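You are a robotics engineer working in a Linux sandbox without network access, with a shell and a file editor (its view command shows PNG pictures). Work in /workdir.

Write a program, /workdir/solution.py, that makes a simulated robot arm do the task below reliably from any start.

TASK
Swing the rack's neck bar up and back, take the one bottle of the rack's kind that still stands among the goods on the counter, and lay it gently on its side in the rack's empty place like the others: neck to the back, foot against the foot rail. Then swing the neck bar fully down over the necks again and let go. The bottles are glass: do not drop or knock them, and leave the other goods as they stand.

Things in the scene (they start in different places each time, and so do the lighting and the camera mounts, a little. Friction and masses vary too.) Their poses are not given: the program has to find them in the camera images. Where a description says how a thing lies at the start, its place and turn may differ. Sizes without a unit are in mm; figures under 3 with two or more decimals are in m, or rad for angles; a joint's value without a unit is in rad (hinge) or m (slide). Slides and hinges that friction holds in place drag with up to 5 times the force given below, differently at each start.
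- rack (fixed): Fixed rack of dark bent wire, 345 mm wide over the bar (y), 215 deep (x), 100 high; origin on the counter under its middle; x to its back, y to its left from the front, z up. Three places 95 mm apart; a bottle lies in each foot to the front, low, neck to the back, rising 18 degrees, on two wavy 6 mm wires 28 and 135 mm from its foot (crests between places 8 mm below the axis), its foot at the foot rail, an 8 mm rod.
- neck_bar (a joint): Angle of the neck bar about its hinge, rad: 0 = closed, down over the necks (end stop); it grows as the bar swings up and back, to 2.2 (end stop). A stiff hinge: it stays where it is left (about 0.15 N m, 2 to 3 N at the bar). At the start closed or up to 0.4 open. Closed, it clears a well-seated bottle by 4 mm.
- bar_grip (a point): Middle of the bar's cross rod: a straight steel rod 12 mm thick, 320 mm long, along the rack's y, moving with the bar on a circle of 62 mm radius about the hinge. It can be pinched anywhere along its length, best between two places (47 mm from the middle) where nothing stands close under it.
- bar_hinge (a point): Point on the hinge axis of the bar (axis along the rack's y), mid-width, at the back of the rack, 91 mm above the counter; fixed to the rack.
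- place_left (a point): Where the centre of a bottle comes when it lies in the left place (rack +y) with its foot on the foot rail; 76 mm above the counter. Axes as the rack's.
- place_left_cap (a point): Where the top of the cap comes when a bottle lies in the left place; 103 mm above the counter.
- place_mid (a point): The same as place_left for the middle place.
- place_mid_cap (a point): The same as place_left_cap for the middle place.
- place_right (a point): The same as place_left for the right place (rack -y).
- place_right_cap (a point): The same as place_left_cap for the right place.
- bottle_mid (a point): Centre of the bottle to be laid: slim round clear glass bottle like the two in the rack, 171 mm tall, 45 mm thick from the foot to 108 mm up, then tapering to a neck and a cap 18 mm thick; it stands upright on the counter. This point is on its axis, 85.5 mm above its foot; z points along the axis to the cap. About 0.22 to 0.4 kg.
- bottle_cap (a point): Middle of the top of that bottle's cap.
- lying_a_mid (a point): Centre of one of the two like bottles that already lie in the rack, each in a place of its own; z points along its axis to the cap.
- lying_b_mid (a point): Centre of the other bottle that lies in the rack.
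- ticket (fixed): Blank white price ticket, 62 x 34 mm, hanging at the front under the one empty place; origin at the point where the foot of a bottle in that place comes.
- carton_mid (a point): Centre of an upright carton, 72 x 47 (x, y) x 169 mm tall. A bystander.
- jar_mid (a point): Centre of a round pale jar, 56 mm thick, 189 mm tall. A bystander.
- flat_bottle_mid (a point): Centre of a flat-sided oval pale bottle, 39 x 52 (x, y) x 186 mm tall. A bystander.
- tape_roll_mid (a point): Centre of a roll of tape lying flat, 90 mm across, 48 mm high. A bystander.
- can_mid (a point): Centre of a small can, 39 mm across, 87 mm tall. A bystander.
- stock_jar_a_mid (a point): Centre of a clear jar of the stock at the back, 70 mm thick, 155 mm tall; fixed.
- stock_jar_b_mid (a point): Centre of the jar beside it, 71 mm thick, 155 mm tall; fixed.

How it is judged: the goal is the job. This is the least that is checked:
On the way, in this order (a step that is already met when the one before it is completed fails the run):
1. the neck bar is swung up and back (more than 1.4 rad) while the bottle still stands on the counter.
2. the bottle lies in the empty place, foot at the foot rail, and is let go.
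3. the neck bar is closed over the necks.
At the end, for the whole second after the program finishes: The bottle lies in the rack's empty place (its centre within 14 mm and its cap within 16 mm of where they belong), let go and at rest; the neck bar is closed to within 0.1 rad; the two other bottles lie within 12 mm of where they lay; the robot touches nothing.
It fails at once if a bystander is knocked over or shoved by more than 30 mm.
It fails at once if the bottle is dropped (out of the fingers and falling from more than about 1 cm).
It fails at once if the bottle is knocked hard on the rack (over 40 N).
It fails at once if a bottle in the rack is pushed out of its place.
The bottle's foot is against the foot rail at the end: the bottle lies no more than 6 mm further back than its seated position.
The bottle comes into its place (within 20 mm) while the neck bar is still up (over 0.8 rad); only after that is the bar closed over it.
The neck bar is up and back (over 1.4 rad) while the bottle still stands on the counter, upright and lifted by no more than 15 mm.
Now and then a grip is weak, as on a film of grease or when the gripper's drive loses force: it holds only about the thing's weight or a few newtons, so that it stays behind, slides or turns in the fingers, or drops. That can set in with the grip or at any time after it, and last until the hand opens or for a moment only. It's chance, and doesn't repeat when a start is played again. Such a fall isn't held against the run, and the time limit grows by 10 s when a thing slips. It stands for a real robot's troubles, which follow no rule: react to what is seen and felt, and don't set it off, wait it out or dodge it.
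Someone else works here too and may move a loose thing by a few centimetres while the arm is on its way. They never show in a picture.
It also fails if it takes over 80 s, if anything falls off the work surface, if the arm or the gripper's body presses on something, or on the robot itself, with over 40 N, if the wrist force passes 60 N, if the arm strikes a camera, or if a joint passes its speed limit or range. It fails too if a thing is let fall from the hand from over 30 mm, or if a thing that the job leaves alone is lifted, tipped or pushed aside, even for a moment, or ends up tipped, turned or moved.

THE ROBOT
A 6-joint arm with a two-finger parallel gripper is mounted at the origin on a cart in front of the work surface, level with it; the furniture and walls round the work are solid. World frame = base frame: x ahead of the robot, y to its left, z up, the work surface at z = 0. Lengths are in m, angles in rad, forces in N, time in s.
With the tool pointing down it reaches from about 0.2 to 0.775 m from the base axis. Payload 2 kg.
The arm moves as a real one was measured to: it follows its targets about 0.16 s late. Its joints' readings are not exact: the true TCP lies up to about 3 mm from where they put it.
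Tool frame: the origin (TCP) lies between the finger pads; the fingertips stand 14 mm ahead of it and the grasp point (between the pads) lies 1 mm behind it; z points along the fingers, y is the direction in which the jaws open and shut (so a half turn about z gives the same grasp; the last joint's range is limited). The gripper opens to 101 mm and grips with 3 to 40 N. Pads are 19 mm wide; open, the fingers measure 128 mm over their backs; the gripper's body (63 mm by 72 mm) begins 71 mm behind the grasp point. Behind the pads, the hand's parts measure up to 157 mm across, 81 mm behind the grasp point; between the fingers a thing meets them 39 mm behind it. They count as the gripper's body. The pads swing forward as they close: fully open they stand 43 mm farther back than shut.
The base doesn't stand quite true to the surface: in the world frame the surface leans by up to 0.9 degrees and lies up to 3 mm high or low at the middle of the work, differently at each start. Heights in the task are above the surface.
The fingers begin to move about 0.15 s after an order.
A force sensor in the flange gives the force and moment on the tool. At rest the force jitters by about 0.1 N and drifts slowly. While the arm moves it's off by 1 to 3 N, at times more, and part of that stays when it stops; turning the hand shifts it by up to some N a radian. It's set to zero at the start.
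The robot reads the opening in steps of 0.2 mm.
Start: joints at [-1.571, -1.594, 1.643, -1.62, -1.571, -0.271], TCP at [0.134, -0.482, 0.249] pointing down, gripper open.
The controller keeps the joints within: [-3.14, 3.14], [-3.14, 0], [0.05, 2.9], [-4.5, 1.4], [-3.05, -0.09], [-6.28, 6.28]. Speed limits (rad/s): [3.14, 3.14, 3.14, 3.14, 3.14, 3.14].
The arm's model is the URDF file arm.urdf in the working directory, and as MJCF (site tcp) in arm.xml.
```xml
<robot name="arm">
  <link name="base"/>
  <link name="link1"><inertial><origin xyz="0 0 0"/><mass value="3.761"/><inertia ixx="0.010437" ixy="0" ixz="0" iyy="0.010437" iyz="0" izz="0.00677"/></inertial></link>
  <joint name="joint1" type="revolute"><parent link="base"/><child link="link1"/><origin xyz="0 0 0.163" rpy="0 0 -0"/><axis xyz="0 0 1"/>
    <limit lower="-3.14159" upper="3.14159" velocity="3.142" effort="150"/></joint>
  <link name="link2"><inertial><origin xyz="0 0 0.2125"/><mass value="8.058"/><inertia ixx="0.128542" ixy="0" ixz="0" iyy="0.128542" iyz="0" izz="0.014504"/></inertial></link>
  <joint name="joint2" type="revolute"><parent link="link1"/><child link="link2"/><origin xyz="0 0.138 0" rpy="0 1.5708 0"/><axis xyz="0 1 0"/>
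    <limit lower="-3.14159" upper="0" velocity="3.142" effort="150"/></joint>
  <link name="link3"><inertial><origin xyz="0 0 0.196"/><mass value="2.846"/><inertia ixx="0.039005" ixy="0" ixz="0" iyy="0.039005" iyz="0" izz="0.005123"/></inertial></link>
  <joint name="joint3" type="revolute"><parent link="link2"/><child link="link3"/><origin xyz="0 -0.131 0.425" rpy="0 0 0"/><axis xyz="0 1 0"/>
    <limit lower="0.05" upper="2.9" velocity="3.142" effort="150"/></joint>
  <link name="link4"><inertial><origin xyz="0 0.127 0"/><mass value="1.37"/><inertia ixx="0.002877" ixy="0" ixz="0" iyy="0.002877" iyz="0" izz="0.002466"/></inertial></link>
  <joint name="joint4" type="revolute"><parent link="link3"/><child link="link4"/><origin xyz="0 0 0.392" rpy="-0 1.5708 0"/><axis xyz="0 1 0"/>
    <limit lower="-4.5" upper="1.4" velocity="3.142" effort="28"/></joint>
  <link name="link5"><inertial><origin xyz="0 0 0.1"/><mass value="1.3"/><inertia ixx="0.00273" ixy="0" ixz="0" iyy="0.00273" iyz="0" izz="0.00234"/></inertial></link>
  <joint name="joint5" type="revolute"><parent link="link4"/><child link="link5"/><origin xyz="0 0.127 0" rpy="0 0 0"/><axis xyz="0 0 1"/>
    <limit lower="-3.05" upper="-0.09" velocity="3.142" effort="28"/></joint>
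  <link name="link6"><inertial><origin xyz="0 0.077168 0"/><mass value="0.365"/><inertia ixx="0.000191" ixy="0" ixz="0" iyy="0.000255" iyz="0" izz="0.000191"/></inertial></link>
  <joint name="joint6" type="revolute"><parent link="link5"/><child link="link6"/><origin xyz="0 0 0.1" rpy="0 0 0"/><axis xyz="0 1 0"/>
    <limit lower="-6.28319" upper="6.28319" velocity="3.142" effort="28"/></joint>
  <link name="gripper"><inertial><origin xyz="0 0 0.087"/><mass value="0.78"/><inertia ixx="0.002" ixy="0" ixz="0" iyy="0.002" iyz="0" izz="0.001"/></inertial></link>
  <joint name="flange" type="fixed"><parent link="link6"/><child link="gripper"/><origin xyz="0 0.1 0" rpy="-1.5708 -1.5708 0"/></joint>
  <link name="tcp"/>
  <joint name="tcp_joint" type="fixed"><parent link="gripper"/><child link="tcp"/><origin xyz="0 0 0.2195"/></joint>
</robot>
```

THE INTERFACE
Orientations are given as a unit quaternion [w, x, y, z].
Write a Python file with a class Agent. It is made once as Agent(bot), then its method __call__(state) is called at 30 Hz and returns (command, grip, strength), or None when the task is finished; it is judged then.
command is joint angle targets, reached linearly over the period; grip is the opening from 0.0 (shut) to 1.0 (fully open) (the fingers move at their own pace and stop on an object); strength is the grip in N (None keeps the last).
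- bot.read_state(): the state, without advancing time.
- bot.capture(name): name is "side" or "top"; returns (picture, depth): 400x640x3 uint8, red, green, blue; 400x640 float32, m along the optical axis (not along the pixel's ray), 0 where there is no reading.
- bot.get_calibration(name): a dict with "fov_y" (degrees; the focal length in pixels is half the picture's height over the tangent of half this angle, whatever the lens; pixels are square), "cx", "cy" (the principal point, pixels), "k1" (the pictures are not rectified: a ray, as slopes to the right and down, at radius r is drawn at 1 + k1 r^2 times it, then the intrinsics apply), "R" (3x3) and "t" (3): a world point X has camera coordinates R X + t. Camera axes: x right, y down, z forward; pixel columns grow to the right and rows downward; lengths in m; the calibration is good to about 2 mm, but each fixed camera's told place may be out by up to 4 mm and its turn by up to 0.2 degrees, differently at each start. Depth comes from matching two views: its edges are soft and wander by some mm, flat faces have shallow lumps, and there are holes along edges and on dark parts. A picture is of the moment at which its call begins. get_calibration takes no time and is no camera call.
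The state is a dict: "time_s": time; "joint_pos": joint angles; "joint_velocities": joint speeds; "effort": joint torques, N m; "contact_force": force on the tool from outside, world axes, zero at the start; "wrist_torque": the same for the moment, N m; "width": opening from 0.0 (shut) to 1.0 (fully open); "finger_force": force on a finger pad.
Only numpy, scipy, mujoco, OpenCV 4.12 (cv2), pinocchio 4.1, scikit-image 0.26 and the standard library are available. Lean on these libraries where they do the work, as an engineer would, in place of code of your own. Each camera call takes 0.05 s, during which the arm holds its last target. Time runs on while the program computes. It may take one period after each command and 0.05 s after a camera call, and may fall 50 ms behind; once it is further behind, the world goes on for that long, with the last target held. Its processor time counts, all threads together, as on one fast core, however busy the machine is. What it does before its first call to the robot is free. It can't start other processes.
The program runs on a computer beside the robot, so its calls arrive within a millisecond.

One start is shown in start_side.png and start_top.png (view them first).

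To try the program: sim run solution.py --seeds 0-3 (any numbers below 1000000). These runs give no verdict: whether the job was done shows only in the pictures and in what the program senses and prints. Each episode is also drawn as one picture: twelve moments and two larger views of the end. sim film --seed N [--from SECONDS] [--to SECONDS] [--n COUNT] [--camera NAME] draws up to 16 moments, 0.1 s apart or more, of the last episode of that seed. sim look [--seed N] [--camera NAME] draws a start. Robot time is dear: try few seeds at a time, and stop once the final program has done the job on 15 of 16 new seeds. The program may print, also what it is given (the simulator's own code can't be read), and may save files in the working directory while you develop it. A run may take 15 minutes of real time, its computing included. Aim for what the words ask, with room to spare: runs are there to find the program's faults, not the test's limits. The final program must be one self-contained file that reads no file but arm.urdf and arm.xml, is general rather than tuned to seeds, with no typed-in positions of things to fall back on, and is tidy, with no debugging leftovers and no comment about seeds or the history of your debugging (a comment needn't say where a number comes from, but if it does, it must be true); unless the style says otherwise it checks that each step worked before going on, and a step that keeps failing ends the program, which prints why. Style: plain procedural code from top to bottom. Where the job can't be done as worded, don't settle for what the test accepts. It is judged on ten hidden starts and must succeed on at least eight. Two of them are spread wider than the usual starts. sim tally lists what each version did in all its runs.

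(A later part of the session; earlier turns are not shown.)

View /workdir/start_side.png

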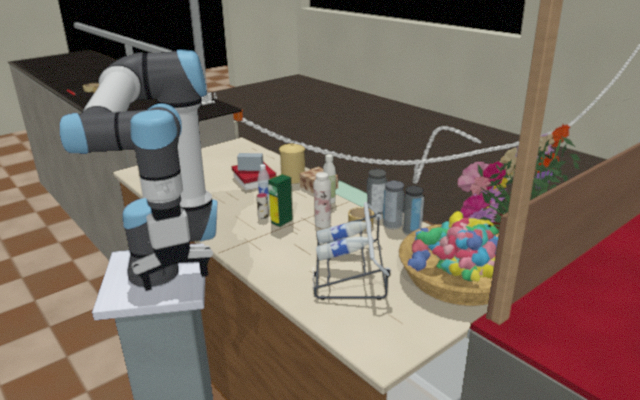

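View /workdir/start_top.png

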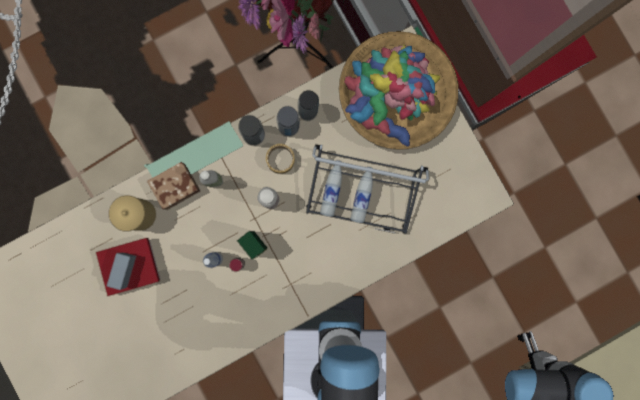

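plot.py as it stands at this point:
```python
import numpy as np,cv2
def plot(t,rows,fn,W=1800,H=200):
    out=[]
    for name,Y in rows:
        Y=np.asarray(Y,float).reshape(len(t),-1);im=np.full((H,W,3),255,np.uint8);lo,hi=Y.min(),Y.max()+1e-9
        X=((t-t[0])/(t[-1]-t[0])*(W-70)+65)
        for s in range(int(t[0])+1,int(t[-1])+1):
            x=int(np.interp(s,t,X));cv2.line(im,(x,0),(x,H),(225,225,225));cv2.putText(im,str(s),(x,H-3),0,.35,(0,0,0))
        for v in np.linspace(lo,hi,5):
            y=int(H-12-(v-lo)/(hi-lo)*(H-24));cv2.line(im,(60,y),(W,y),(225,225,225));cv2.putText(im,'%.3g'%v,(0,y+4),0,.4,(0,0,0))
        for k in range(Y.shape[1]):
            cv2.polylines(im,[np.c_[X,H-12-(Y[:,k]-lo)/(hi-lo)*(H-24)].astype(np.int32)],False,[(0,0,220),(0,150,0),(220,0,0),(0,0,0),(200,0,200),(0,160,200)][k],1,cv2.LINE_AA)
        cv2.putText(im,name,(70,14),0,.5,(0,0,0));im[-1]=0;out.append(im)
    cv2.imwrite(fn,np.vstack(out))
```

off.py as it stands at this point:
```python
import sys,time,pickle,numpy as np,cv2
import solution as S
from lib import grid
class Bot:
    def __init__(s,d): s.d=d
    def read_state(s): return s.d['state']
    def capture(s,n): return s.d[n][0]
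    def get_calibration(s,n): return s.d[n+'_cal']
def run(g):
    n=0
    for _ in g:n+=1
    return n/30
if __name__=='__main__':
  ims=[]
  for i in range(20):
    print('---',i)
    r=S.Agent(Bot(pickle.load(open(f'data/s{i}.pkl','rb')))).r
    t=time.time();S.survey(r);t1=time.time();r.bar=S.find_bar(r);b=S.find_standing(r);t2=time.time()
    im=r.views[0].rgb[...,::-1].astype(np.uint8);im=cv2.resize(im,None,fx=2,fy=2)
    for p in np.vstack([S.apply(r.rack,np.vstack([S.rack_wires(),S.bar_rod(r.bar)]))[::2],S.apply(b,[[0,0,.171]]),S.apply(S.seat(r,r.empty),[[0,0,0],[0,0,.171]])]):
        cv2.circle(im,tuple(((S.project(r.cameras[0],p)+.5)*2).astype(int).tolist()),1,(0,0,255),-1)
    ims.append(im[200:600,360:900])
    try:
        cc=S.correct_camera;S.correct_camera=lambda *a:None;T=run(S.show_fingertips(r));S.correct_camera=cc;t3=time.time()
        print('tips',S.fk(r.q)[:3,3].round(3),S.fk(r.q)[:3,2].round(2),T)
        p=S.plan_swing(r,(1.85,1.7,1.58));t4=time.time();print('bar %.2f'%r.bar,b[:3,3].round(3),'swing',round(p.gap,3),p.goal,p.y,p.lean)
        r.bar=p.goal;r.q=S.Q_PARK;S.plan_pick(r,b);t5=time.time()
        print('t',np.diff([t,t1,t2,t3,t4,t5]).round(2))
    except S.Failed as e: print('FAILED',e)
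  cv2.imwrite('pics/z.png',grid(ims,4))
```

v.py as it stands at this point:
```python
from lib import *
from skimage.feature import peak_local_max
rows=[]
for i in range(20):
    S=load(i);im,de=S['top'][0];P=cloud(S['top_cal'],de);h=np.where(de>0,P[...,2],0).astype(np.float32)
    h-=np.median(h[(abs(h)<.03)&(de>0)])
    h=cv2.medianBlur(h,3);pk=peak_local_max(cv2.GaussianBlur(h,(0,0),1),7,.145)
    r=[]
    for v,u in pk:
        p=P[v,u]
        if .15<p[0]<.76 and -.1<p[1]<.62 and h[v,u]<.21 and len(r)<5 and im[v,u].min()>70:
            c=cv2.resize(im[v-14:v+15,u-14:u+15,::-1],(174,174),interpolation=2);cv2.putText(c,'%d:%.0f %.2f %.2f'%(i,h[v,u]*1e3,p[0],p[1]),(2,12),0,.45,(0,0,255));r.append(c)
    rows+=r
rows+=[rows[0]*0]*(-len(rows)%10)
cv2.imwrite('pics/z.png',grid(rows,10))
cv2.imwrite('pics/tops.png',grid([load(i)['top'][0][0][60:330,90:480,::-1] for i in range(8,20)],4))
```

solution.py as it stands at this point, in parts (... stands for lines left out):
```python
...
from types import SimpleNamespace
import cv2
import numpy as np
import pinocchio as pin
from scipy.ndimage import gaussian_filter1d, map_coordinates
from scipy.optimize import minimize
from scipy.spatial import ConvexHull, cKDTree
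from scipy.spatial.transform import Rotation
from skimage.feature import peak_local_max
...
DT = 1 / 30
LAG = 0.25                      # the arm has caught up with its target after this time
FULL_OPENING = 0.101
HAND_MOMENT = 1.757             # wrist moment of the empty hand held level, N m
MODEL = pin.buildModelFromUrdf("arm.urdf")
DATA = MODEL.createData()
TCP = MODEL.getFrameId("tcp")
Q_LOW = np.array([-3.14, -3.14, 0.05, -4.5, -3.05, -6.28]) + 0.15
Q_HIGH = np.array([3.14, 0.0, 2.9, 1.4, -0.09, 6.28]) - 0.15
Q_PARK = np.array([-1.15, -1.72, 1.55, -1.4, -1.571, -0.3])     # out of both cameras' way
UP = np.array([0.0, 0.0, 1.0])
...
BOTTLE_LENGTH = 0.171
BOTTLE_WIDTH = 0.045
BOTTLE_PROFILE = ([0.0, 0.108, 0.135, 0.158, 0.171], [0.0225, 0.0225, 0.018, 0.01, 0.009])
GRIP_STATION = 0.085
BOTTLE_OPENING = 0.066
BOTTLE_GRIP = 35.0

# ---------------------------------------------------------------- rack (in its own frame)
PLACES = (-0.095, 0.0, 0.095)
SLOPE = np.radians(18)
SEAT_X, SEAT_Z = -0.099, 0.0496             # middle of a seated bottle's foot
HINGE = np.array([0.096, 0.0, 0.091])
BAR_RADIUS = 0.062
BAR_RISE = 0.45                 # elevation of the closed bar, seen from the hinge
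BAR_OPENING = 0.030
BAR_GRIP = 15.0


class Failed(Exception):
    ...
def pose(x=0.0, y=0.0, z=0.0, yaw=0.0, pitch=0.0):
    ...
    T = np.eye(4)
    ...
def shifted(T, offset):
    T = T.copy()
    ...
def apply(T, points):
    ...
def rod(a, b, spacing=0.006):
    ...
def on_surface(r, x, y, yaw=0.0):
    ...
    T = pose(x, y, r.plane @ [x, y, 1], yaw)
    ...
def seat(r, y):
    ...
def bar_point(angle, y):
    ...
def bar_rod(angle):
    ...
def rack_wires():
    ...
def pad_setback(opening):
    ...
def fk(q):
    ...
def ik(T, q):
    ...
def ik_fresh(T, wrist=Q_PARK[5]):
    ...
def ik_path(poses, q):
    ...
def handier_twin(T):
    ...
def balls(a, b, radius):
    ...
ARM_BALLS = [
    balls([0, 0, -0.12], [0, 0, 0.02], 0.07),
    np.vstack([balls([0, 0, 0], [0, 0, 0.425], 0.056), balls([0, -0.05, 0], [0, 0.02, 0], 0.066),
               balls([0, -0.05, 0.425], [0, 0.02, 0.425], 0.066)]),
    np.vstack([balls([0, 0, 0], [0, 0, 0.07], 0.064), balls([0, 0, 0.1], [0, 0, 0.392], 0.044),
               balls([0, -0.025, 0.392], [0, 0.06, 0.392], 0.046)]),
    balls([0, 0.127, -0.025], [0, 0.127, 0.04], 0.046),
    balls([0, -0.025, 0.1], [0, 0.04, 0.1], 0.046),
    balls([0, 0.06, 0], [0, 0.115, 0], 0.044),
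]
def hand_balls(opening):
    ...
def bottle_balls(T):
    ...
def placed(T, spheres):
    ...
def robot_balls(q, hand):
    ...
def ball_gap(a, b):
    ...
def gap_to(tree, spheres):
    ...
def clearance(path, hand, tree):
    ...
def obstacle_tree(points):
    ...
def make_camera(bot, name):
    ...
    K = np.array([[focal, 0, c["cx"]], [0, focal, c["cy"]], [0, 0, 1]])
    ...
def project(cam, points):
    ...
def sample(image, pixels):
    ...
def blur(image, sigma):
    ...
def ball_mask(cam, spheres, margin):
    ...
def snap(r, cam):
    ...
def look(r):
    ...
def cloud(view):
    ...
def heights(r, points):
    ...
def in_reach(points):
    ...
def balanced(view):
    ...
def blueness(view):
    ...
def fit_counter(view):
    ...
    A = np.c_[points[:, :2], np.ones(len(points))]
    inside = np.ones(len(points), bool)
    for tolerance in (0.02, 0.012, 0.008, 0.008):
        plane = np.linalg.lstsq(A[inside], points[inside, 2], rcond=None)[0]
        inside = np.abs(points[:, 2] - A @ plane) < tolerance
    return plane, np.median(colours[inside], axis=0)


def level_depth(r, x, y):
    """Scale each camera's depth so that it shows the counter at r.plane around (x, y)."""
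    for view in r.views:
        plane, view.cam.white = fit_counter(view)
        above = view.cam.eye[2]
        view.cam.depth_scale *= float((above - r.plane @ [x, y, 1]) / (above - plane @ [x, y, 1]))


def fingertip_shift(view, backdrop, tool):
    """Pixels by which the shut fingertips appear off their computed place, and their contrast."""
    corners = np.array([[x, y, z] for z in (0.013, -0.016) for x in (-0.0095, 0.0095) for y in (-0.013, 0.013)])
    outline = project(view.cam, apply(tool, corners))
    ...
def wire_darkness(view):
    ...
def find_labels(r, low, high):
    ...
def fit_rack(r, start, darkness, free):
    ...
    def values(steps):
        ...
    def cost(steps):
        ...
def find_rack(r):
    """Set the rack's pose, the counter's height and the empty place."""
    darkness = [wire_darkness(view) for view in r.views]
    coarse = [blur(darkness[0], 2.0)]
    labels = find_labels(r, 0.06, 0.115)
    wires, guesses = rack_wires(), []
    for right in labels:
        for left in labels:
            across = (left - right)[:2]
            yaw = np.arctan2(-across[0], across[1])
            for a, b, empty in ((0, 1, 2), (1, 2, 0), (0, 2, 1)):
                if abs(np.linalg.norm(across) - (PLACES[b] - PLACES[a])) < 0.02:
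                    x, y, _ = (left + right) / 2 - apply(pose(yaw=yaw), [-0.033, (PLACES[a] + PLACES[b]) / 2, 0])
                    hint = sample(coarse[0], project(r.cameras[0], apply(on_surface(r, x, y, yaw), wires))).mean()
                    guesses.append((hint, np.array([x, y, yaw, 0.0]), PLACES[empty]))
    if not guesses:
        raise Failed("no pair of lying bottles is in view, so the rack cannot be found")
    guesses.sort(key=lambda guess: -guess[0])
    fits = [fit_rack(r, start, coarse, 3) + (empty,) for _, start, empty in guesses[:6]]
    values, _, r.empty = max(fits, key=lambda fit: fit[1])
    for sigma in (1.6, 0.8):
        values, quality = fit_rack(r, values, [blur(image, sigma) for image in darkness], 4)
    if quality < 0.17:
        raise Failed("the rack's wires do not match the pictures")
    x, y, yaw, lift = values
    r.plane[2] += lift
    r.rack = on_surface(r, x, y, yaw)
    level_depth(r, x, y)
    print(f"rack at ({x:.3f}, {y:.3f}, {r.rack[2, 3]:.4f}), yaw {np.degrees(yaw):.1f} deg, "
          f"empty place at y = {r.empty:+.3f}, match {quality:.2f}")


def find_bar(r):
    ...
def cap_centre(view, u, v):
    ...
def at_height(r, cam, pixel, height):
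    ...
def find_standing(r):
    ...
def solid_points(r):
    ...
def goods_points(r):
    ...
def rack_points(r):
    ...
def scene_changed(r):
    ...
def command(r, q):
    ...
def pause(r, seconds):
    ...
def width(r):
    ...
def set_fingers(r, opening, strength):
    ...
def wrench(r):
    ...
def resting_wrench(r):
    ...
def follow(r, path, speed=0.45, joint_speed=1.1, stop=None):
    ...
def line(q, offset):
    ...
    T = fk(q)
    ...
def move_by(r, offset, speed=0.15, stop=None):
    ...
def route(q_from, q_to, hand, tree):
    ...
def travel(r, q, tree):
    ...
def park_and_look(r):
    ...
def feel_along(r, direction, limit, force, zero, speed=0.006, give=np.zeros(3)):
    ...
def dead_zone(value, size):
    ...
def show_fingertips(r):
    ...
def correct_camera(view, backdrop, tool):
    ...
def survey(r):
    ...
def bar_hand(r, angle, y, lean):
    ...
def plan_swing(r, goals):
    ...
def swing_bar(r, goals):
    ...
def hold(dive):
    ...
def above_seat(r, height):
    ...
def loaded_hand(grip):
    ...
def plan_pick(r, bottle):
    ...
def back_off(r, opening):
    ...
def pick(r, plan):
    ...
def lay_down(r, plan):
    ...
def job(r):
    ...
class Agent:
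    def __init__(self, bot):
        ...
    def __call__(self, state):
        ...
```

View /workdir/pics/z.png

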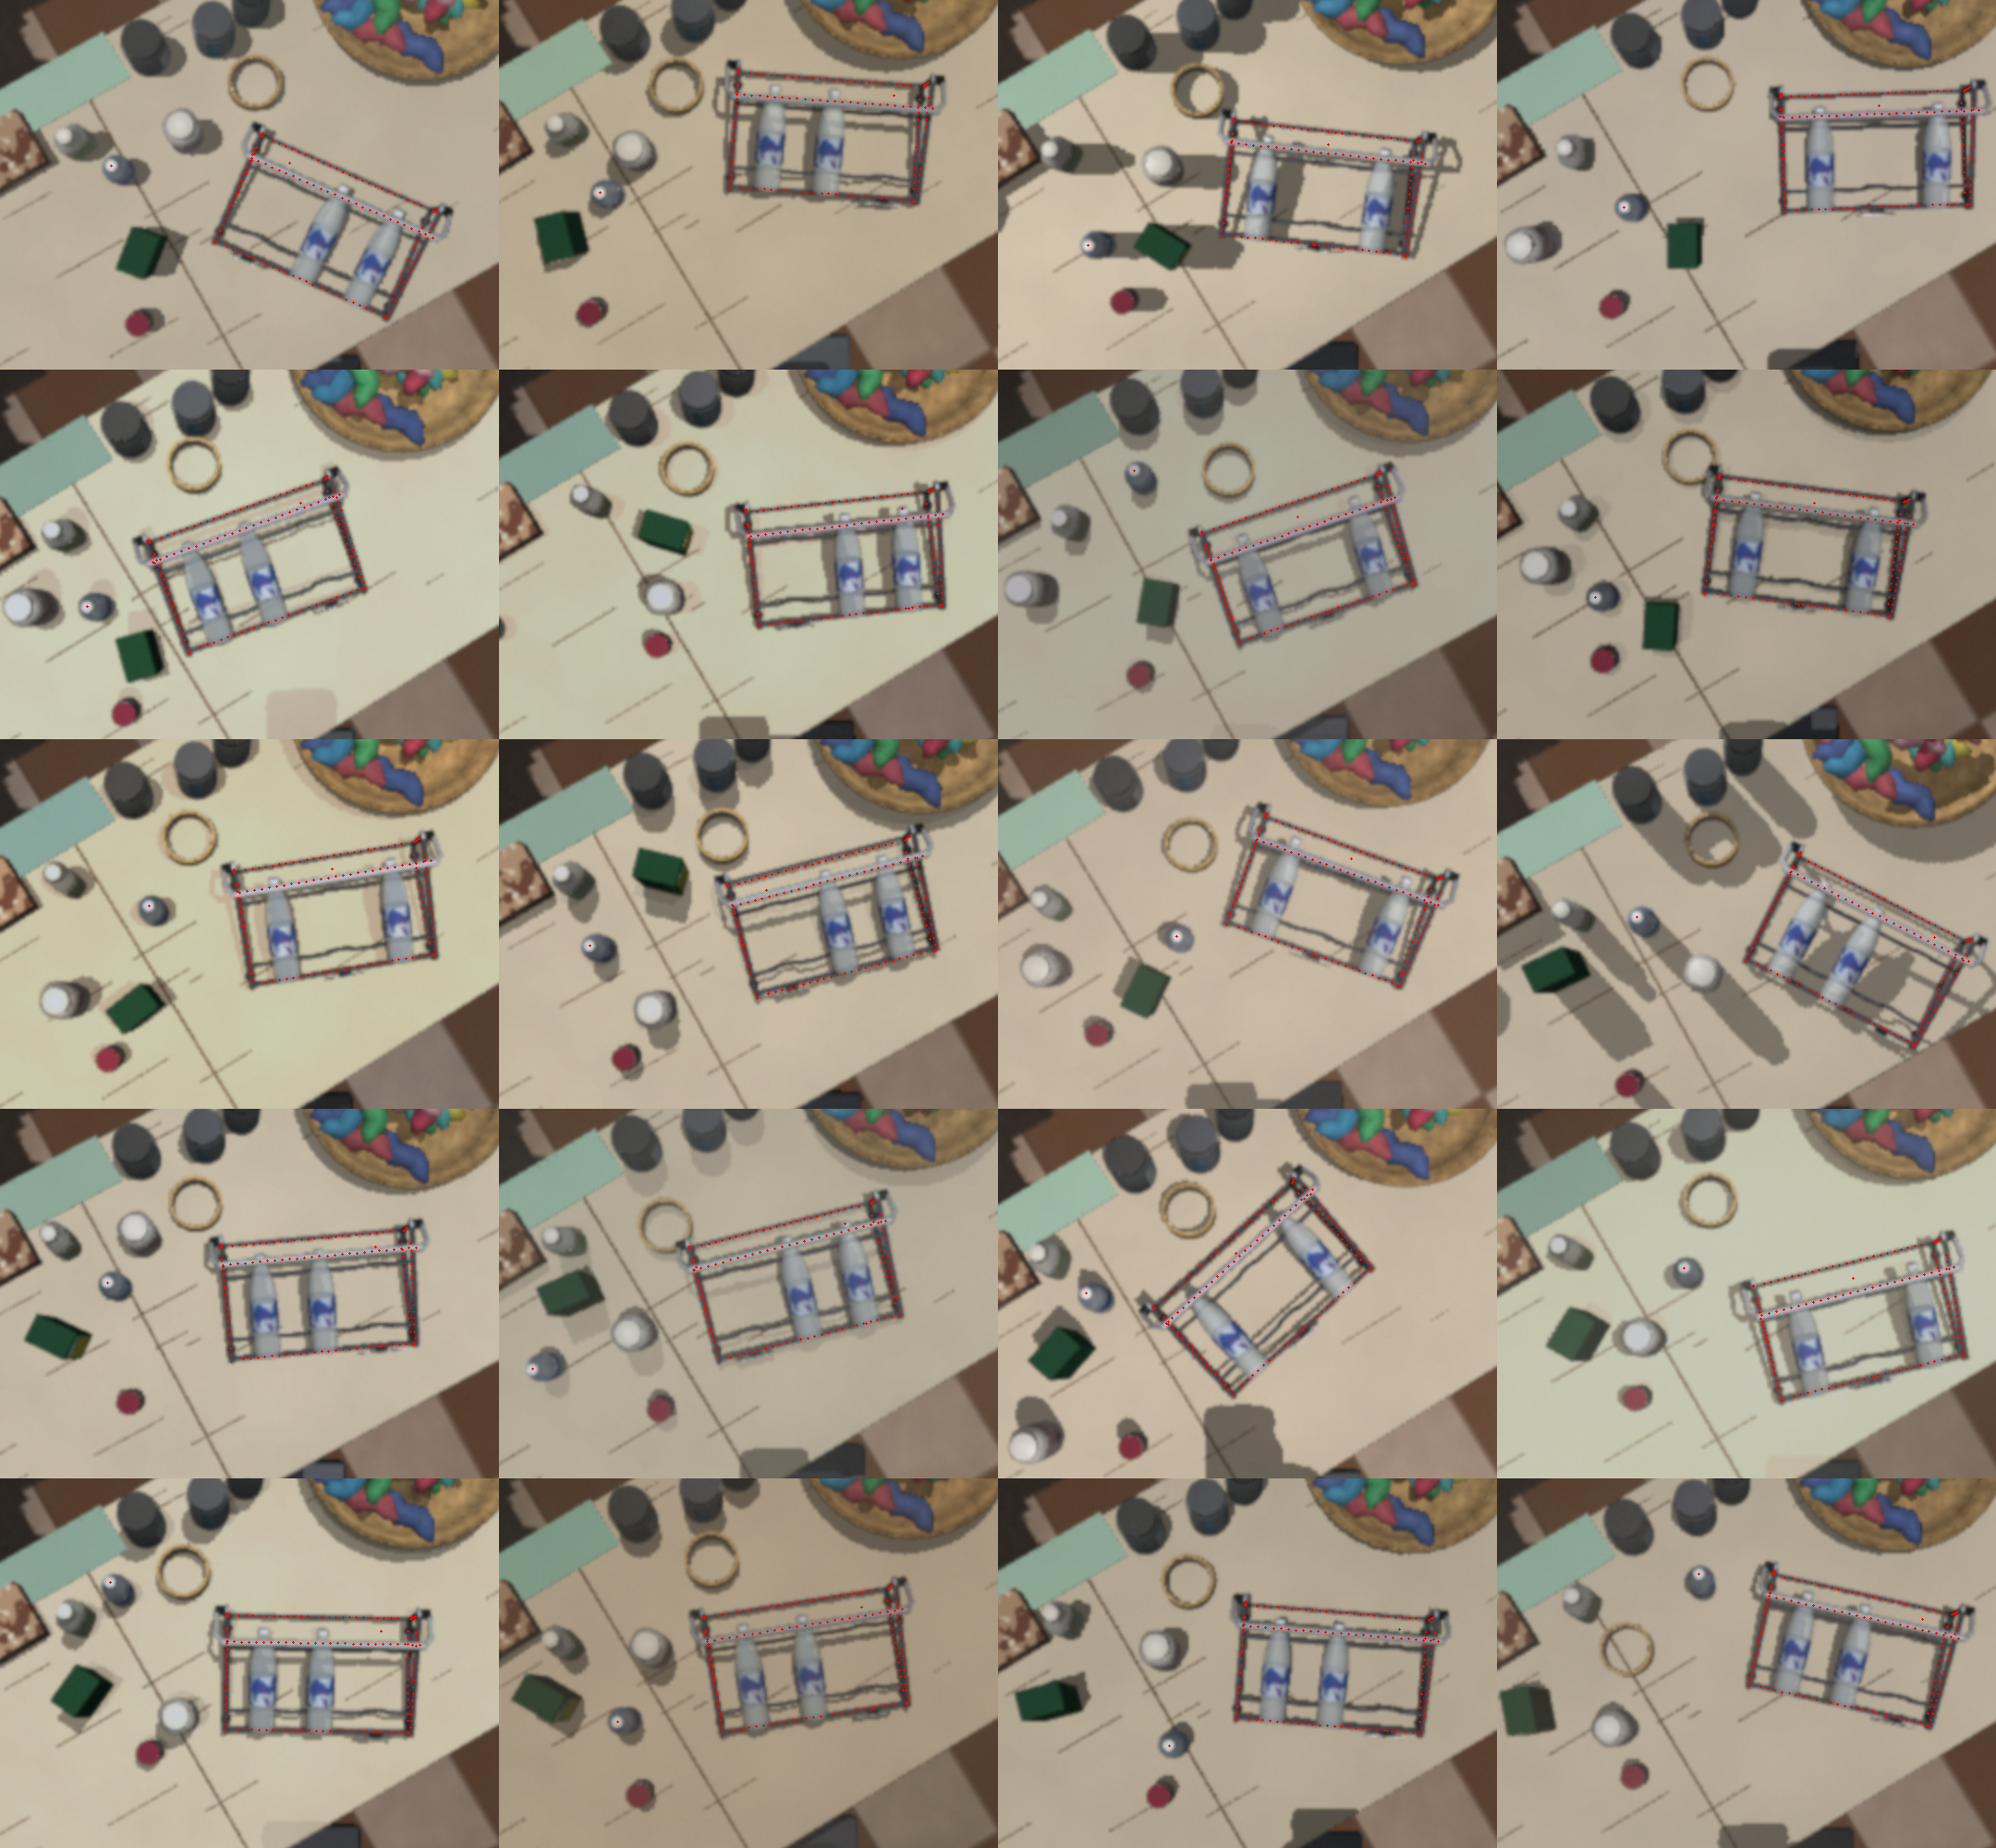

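```bash
cd /workdir; python3 - <<'E'
s=open('solution.py').read()
s=s.replace("for a, b, empty in ((0, 1, 2), (1, 2, 0), (0, 2, 1)):","for a, b in ((0, 1), (1, 2), (0, 2)):")
s=s.replace("np.array([x, y, yaw, 0.0]), PLACES[empty]))","np.array([x, y, yaw, 0.0])))")
s=s.replace("""    fits = [fit_rack(r, start, coarse, 3) + (empty,) for _, start, empty in guesses[:6]]
    values, _, r.empty = max(fits, key=lambda fit: fit[1])
""","""    values, _ = max((fit_rack(r, start, coarse, 3) for _, start in guesses[:6]), key=lambda fit: fit[1])
""")
s=s.replace("""    level_depth(r, x, y)
    print(""","""    level_depth(r, x, y)
    seen = apply(np.linalg.inv(r.rack), labels)[:, :2]
    empty = [y for y in PLACES if np.linalg.norm(seen - [LABEL_X, y], axis=1).min() > 0.03]
    if len(empty) != 1:
        raise Failed("the rack does not have exactly one empty place")
    r.empty = empty[0]
    print(""")
s=s.replace("[-0.033, (PLACES","[LABEL_X, (PLACES")
s=s.replace("HINGE = np","LABEL_X = -0.033\nHINGE = np")
open('solution.py','w').write(s)
E
cat > mk.sh <<'E'
#!/bin/bash
# dev build: solution + recorder
cat solution.py > dev.py; [ -n "$1" ] && cat $1 >> dev.py
cat >> dev.py <<'P'

import pickle as _p, os as _os, builtins as _b, traceback as _tb
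_A=Agent; _snap=snap; _S=[]; _T=[0]
def print(*a): _b.print('[%.1f]'%_T[0],*a)
def snap(r,cam):
    v=_snap(r,cam); _S.append(dict(t=_T[0],name=cam.name,rgb=v.rgb.astype(np.uint8),depth=v.depth,state=r.state,eye=cam.eye.copy())); return v
class Agent(_A):
    def __init__(s,bot):
        super().__init__(bot); s.log=[]; s.bot=bot
    def __call__(s,st):
        _T[0]=st['time_s']
        try: c=super().__call__(st)
        except Exception: _b.print(_tb.format_exc()); c=None
        s.log.append((st,c))
        if c is None or len(s.log)%150==0:
            s.f=getattr(s,'f','/workdir/data/r%d.pkl'%_os.getpid())
            if len(s.log)==150: _b.print('LOG',s.f)
            d=dict(log=s.log,r={k:v for k,v in vars(s.r).items() if k in('rack','plane','empty','bar','grip')})
            if c is None: d.update(snaps=_S,cal={n:s.bot.get_calibration(n) for n in('top','side')},cams=[{k:v for k,v in vars(c_).items() if k!='rays'} for c_ in s.r.cameras])
            _p.dump(d,open(s.f,'wb'))
        return c
P
E
cat > go.sh <<'E'
#!/bin/bash
./mk.sh $2; sim run dev.py --seeds $1 > out.txt; grep -v LOG out.txt
awk '/^seed [0-9]+:/{gsub(":","",$2);s=$2} /LOG/{system("mv "$NF" data/run"s".pkl")}' out.txt
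E
cat > pl.py <<'E'
import sys,pickle,numpy as np,solution as S
from plot import plot
d=pickle.load(open(f'data/run{sys.argv[1]}.pkl','rb'));log=d['log']
if len(sys.argv)>2: log=[l for l in log if float(sys.argv[2])<=l[0]['time_s']<=float(sys.argv[3])]
A=lambda k:np.array([s[0][k] for s in log]);t=A('time_s');T=np.array([S.fk(q) for q in A('joint_pos')]);R=d['r']['rack']
tq=A('wrist_torque')+S.HAND_MOMENT*np.cross(T[:,:3,2],S.UP)
plot(t,[('tcp in rack',S.apply(np.linalg.inv(R),T[:,:3,3])),('F rack',A('contact_force')@R[:3,:3]),('T rack',tq@R[:3,:3]),('w',A('width')*101),('ff',A('finger_force')),('qd',A('joint_velocities'))],'pics/z.png',H=220)
E
chmod +x *.sh; OMP_NUM_THREADS=1 python3 off.py | grep -E "rack|FAIL" | cut -c50-90 | xargs; ./go.sh 2-3
```

```text
mpty place at y = +0.095, match 0.30 mpty place at y = -0.095, match 0.26 pty place at y = +0.000, match 0.28 pty place at y = +0.000, match 0.35 ty place at y = -0.095, match 0.31 pty place at y = +0.095, match 0.34 pty place at y = +0.000, match 0.29 mpty place at y = +0.000, match 0.31 pty place at y = +0.000, match 0.28 pty place at y = +0.095, match 0.29 mpty place at y = +0.000, match 0.24 mpty place at y = -0.095, match 0.24 pty place at y = -0.095, match 0.33 ty place at y = +0.095, match 0.28 pty place at y = +0.000, match 0.34 mpty place at y = +0.000, match 0.30 pty place at y = -0.095, match 0.33 pty place at y = -0.095, match 0.32 pty place at y = -0.095, match 0.31 empty place at y = -0.095, match 0.30
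seed 2: ran (53.05 s, 0.67 s of it while the program computed)
  peaks (forces smoothed over 0.04 s; joint_speed as a share of its limit): {'wrist_N': 24.81, 'joint_speed': 0.58}; upsets: ['bottle was moved 19 mm at 14.3 s']
  printed:
    [0.1] rack at (0.523, -0.033, 0.0025), yaw -7.9 deg, empty place at y = +0.000, match 0.28
    [2.1] top camera corrected by [-3.6  0.7 -0.2] mm, contrast 0.49
    [2.1] side camera corrected by [ 0.1 -2.3 -4.8] mm, contrast 0.44
    [2.1] rack at (0.521, -0.033, -0.0039), yaw -7.8 deg, empty place at y = +0.000, match 0.29
    [2.1] bar 0.23999999999999963
    [8.8] bar swung to 1.84 rad against 11.0 N, hand gave way by [-1.2  0.1  1.4] mm
    [12.0] bar 1.8449999999999982
    [12.0] grasp from -30 deg, diving 45 deg, with 25 mm to spare
    [14.9] something has been moved; looking again
    [17.6] grasp from -60 deg, diving 45 deg, with 25 mm to spare
    [23.9] load [-3.720e-01 -4.330e-01 -3.274e+00  5.850e-01  3.530e-01 -2.000e-03] 0.043090327380952385 33.60851396002545 [ 0.359 -0.602 -0.713]
    [34.5] felt 0.0004244144699983988 0.010191888861885426 0.0038453092883472184 [-0.0066 -0.0006 -0.002 ]
    [48.4] bar swung to -0.16 rad against 12.5 N, hand gave way by [-4.4  0.5  6.3] mm
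    [51.6] bar -0.07500000000000007
seed 3: ran (51.31 s, 0.79 s of it while the program computed)
  peaks (forces smoothed over 0.04 s; joint_speed as a share of its limit): {'wrist_N': 20.78, 'joint_speed': 0.55}; upsets: ['bottle was moved 25 mm at 14.3 s']
  printed:
    [0.1] rack at (0.583, -0.127, -0.0047), yaw 1.4 deg, empty place at y = +0.000, match 0.35
    [1.9] top camera corrected by [0.1 6.6 0. ] mm, contrast 0.37
    [1.9] side camera corrected by [-2.6  0.9  0.9] mm, contrast 0.47
    [1.9] rack at (0.583, -0.121, -0.0074), yaw 1.4 deg, empty place at y = +0.000, match 0.35
    [1.9] bar 0.22499999999999967
    [9.4] bar swung to 1.84 rad against 7.2 N, hand gave way by [-1.2 -0.   1.4] mm
    [12.5] bar 1.8749999999999982
    [12.5] grasp from -40 deg, diving 45 deg, with 25 mm to spare
    [15.3] something has been moved; looking again
    [17.9] grasp from -10 deg, diving 45 deg, with 25 mm to spare
    [24.2] load [ 0.143  0.223 -3.855  0.131  0.794 -0.   ] 0.043090327380952385 33.72421881147602 [ 0.708 -0.12  -0.696]
    [34.2] felt 0.0004177077599951321 0.012686551313755401 0.004460769905976892 [-0.0059 -0.0007 -0.0045]
    [46.6] bar swung to -0.13 rad against 9.6 N, hand gave way by [-3.  -0.1  7.4] mm
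    [49.8] bar -0.03000000000000011
seed 2 drawn, picture: /workdir/pics/film_23_2.png
seed 3 drawn, picture: /workdir/pics/film_23_3.png
2 run
```

```bash
cd /workdir; python3 pl.py 2
```

View /workdir/pics/film_23_2.png

View /workdir/pics/z.png

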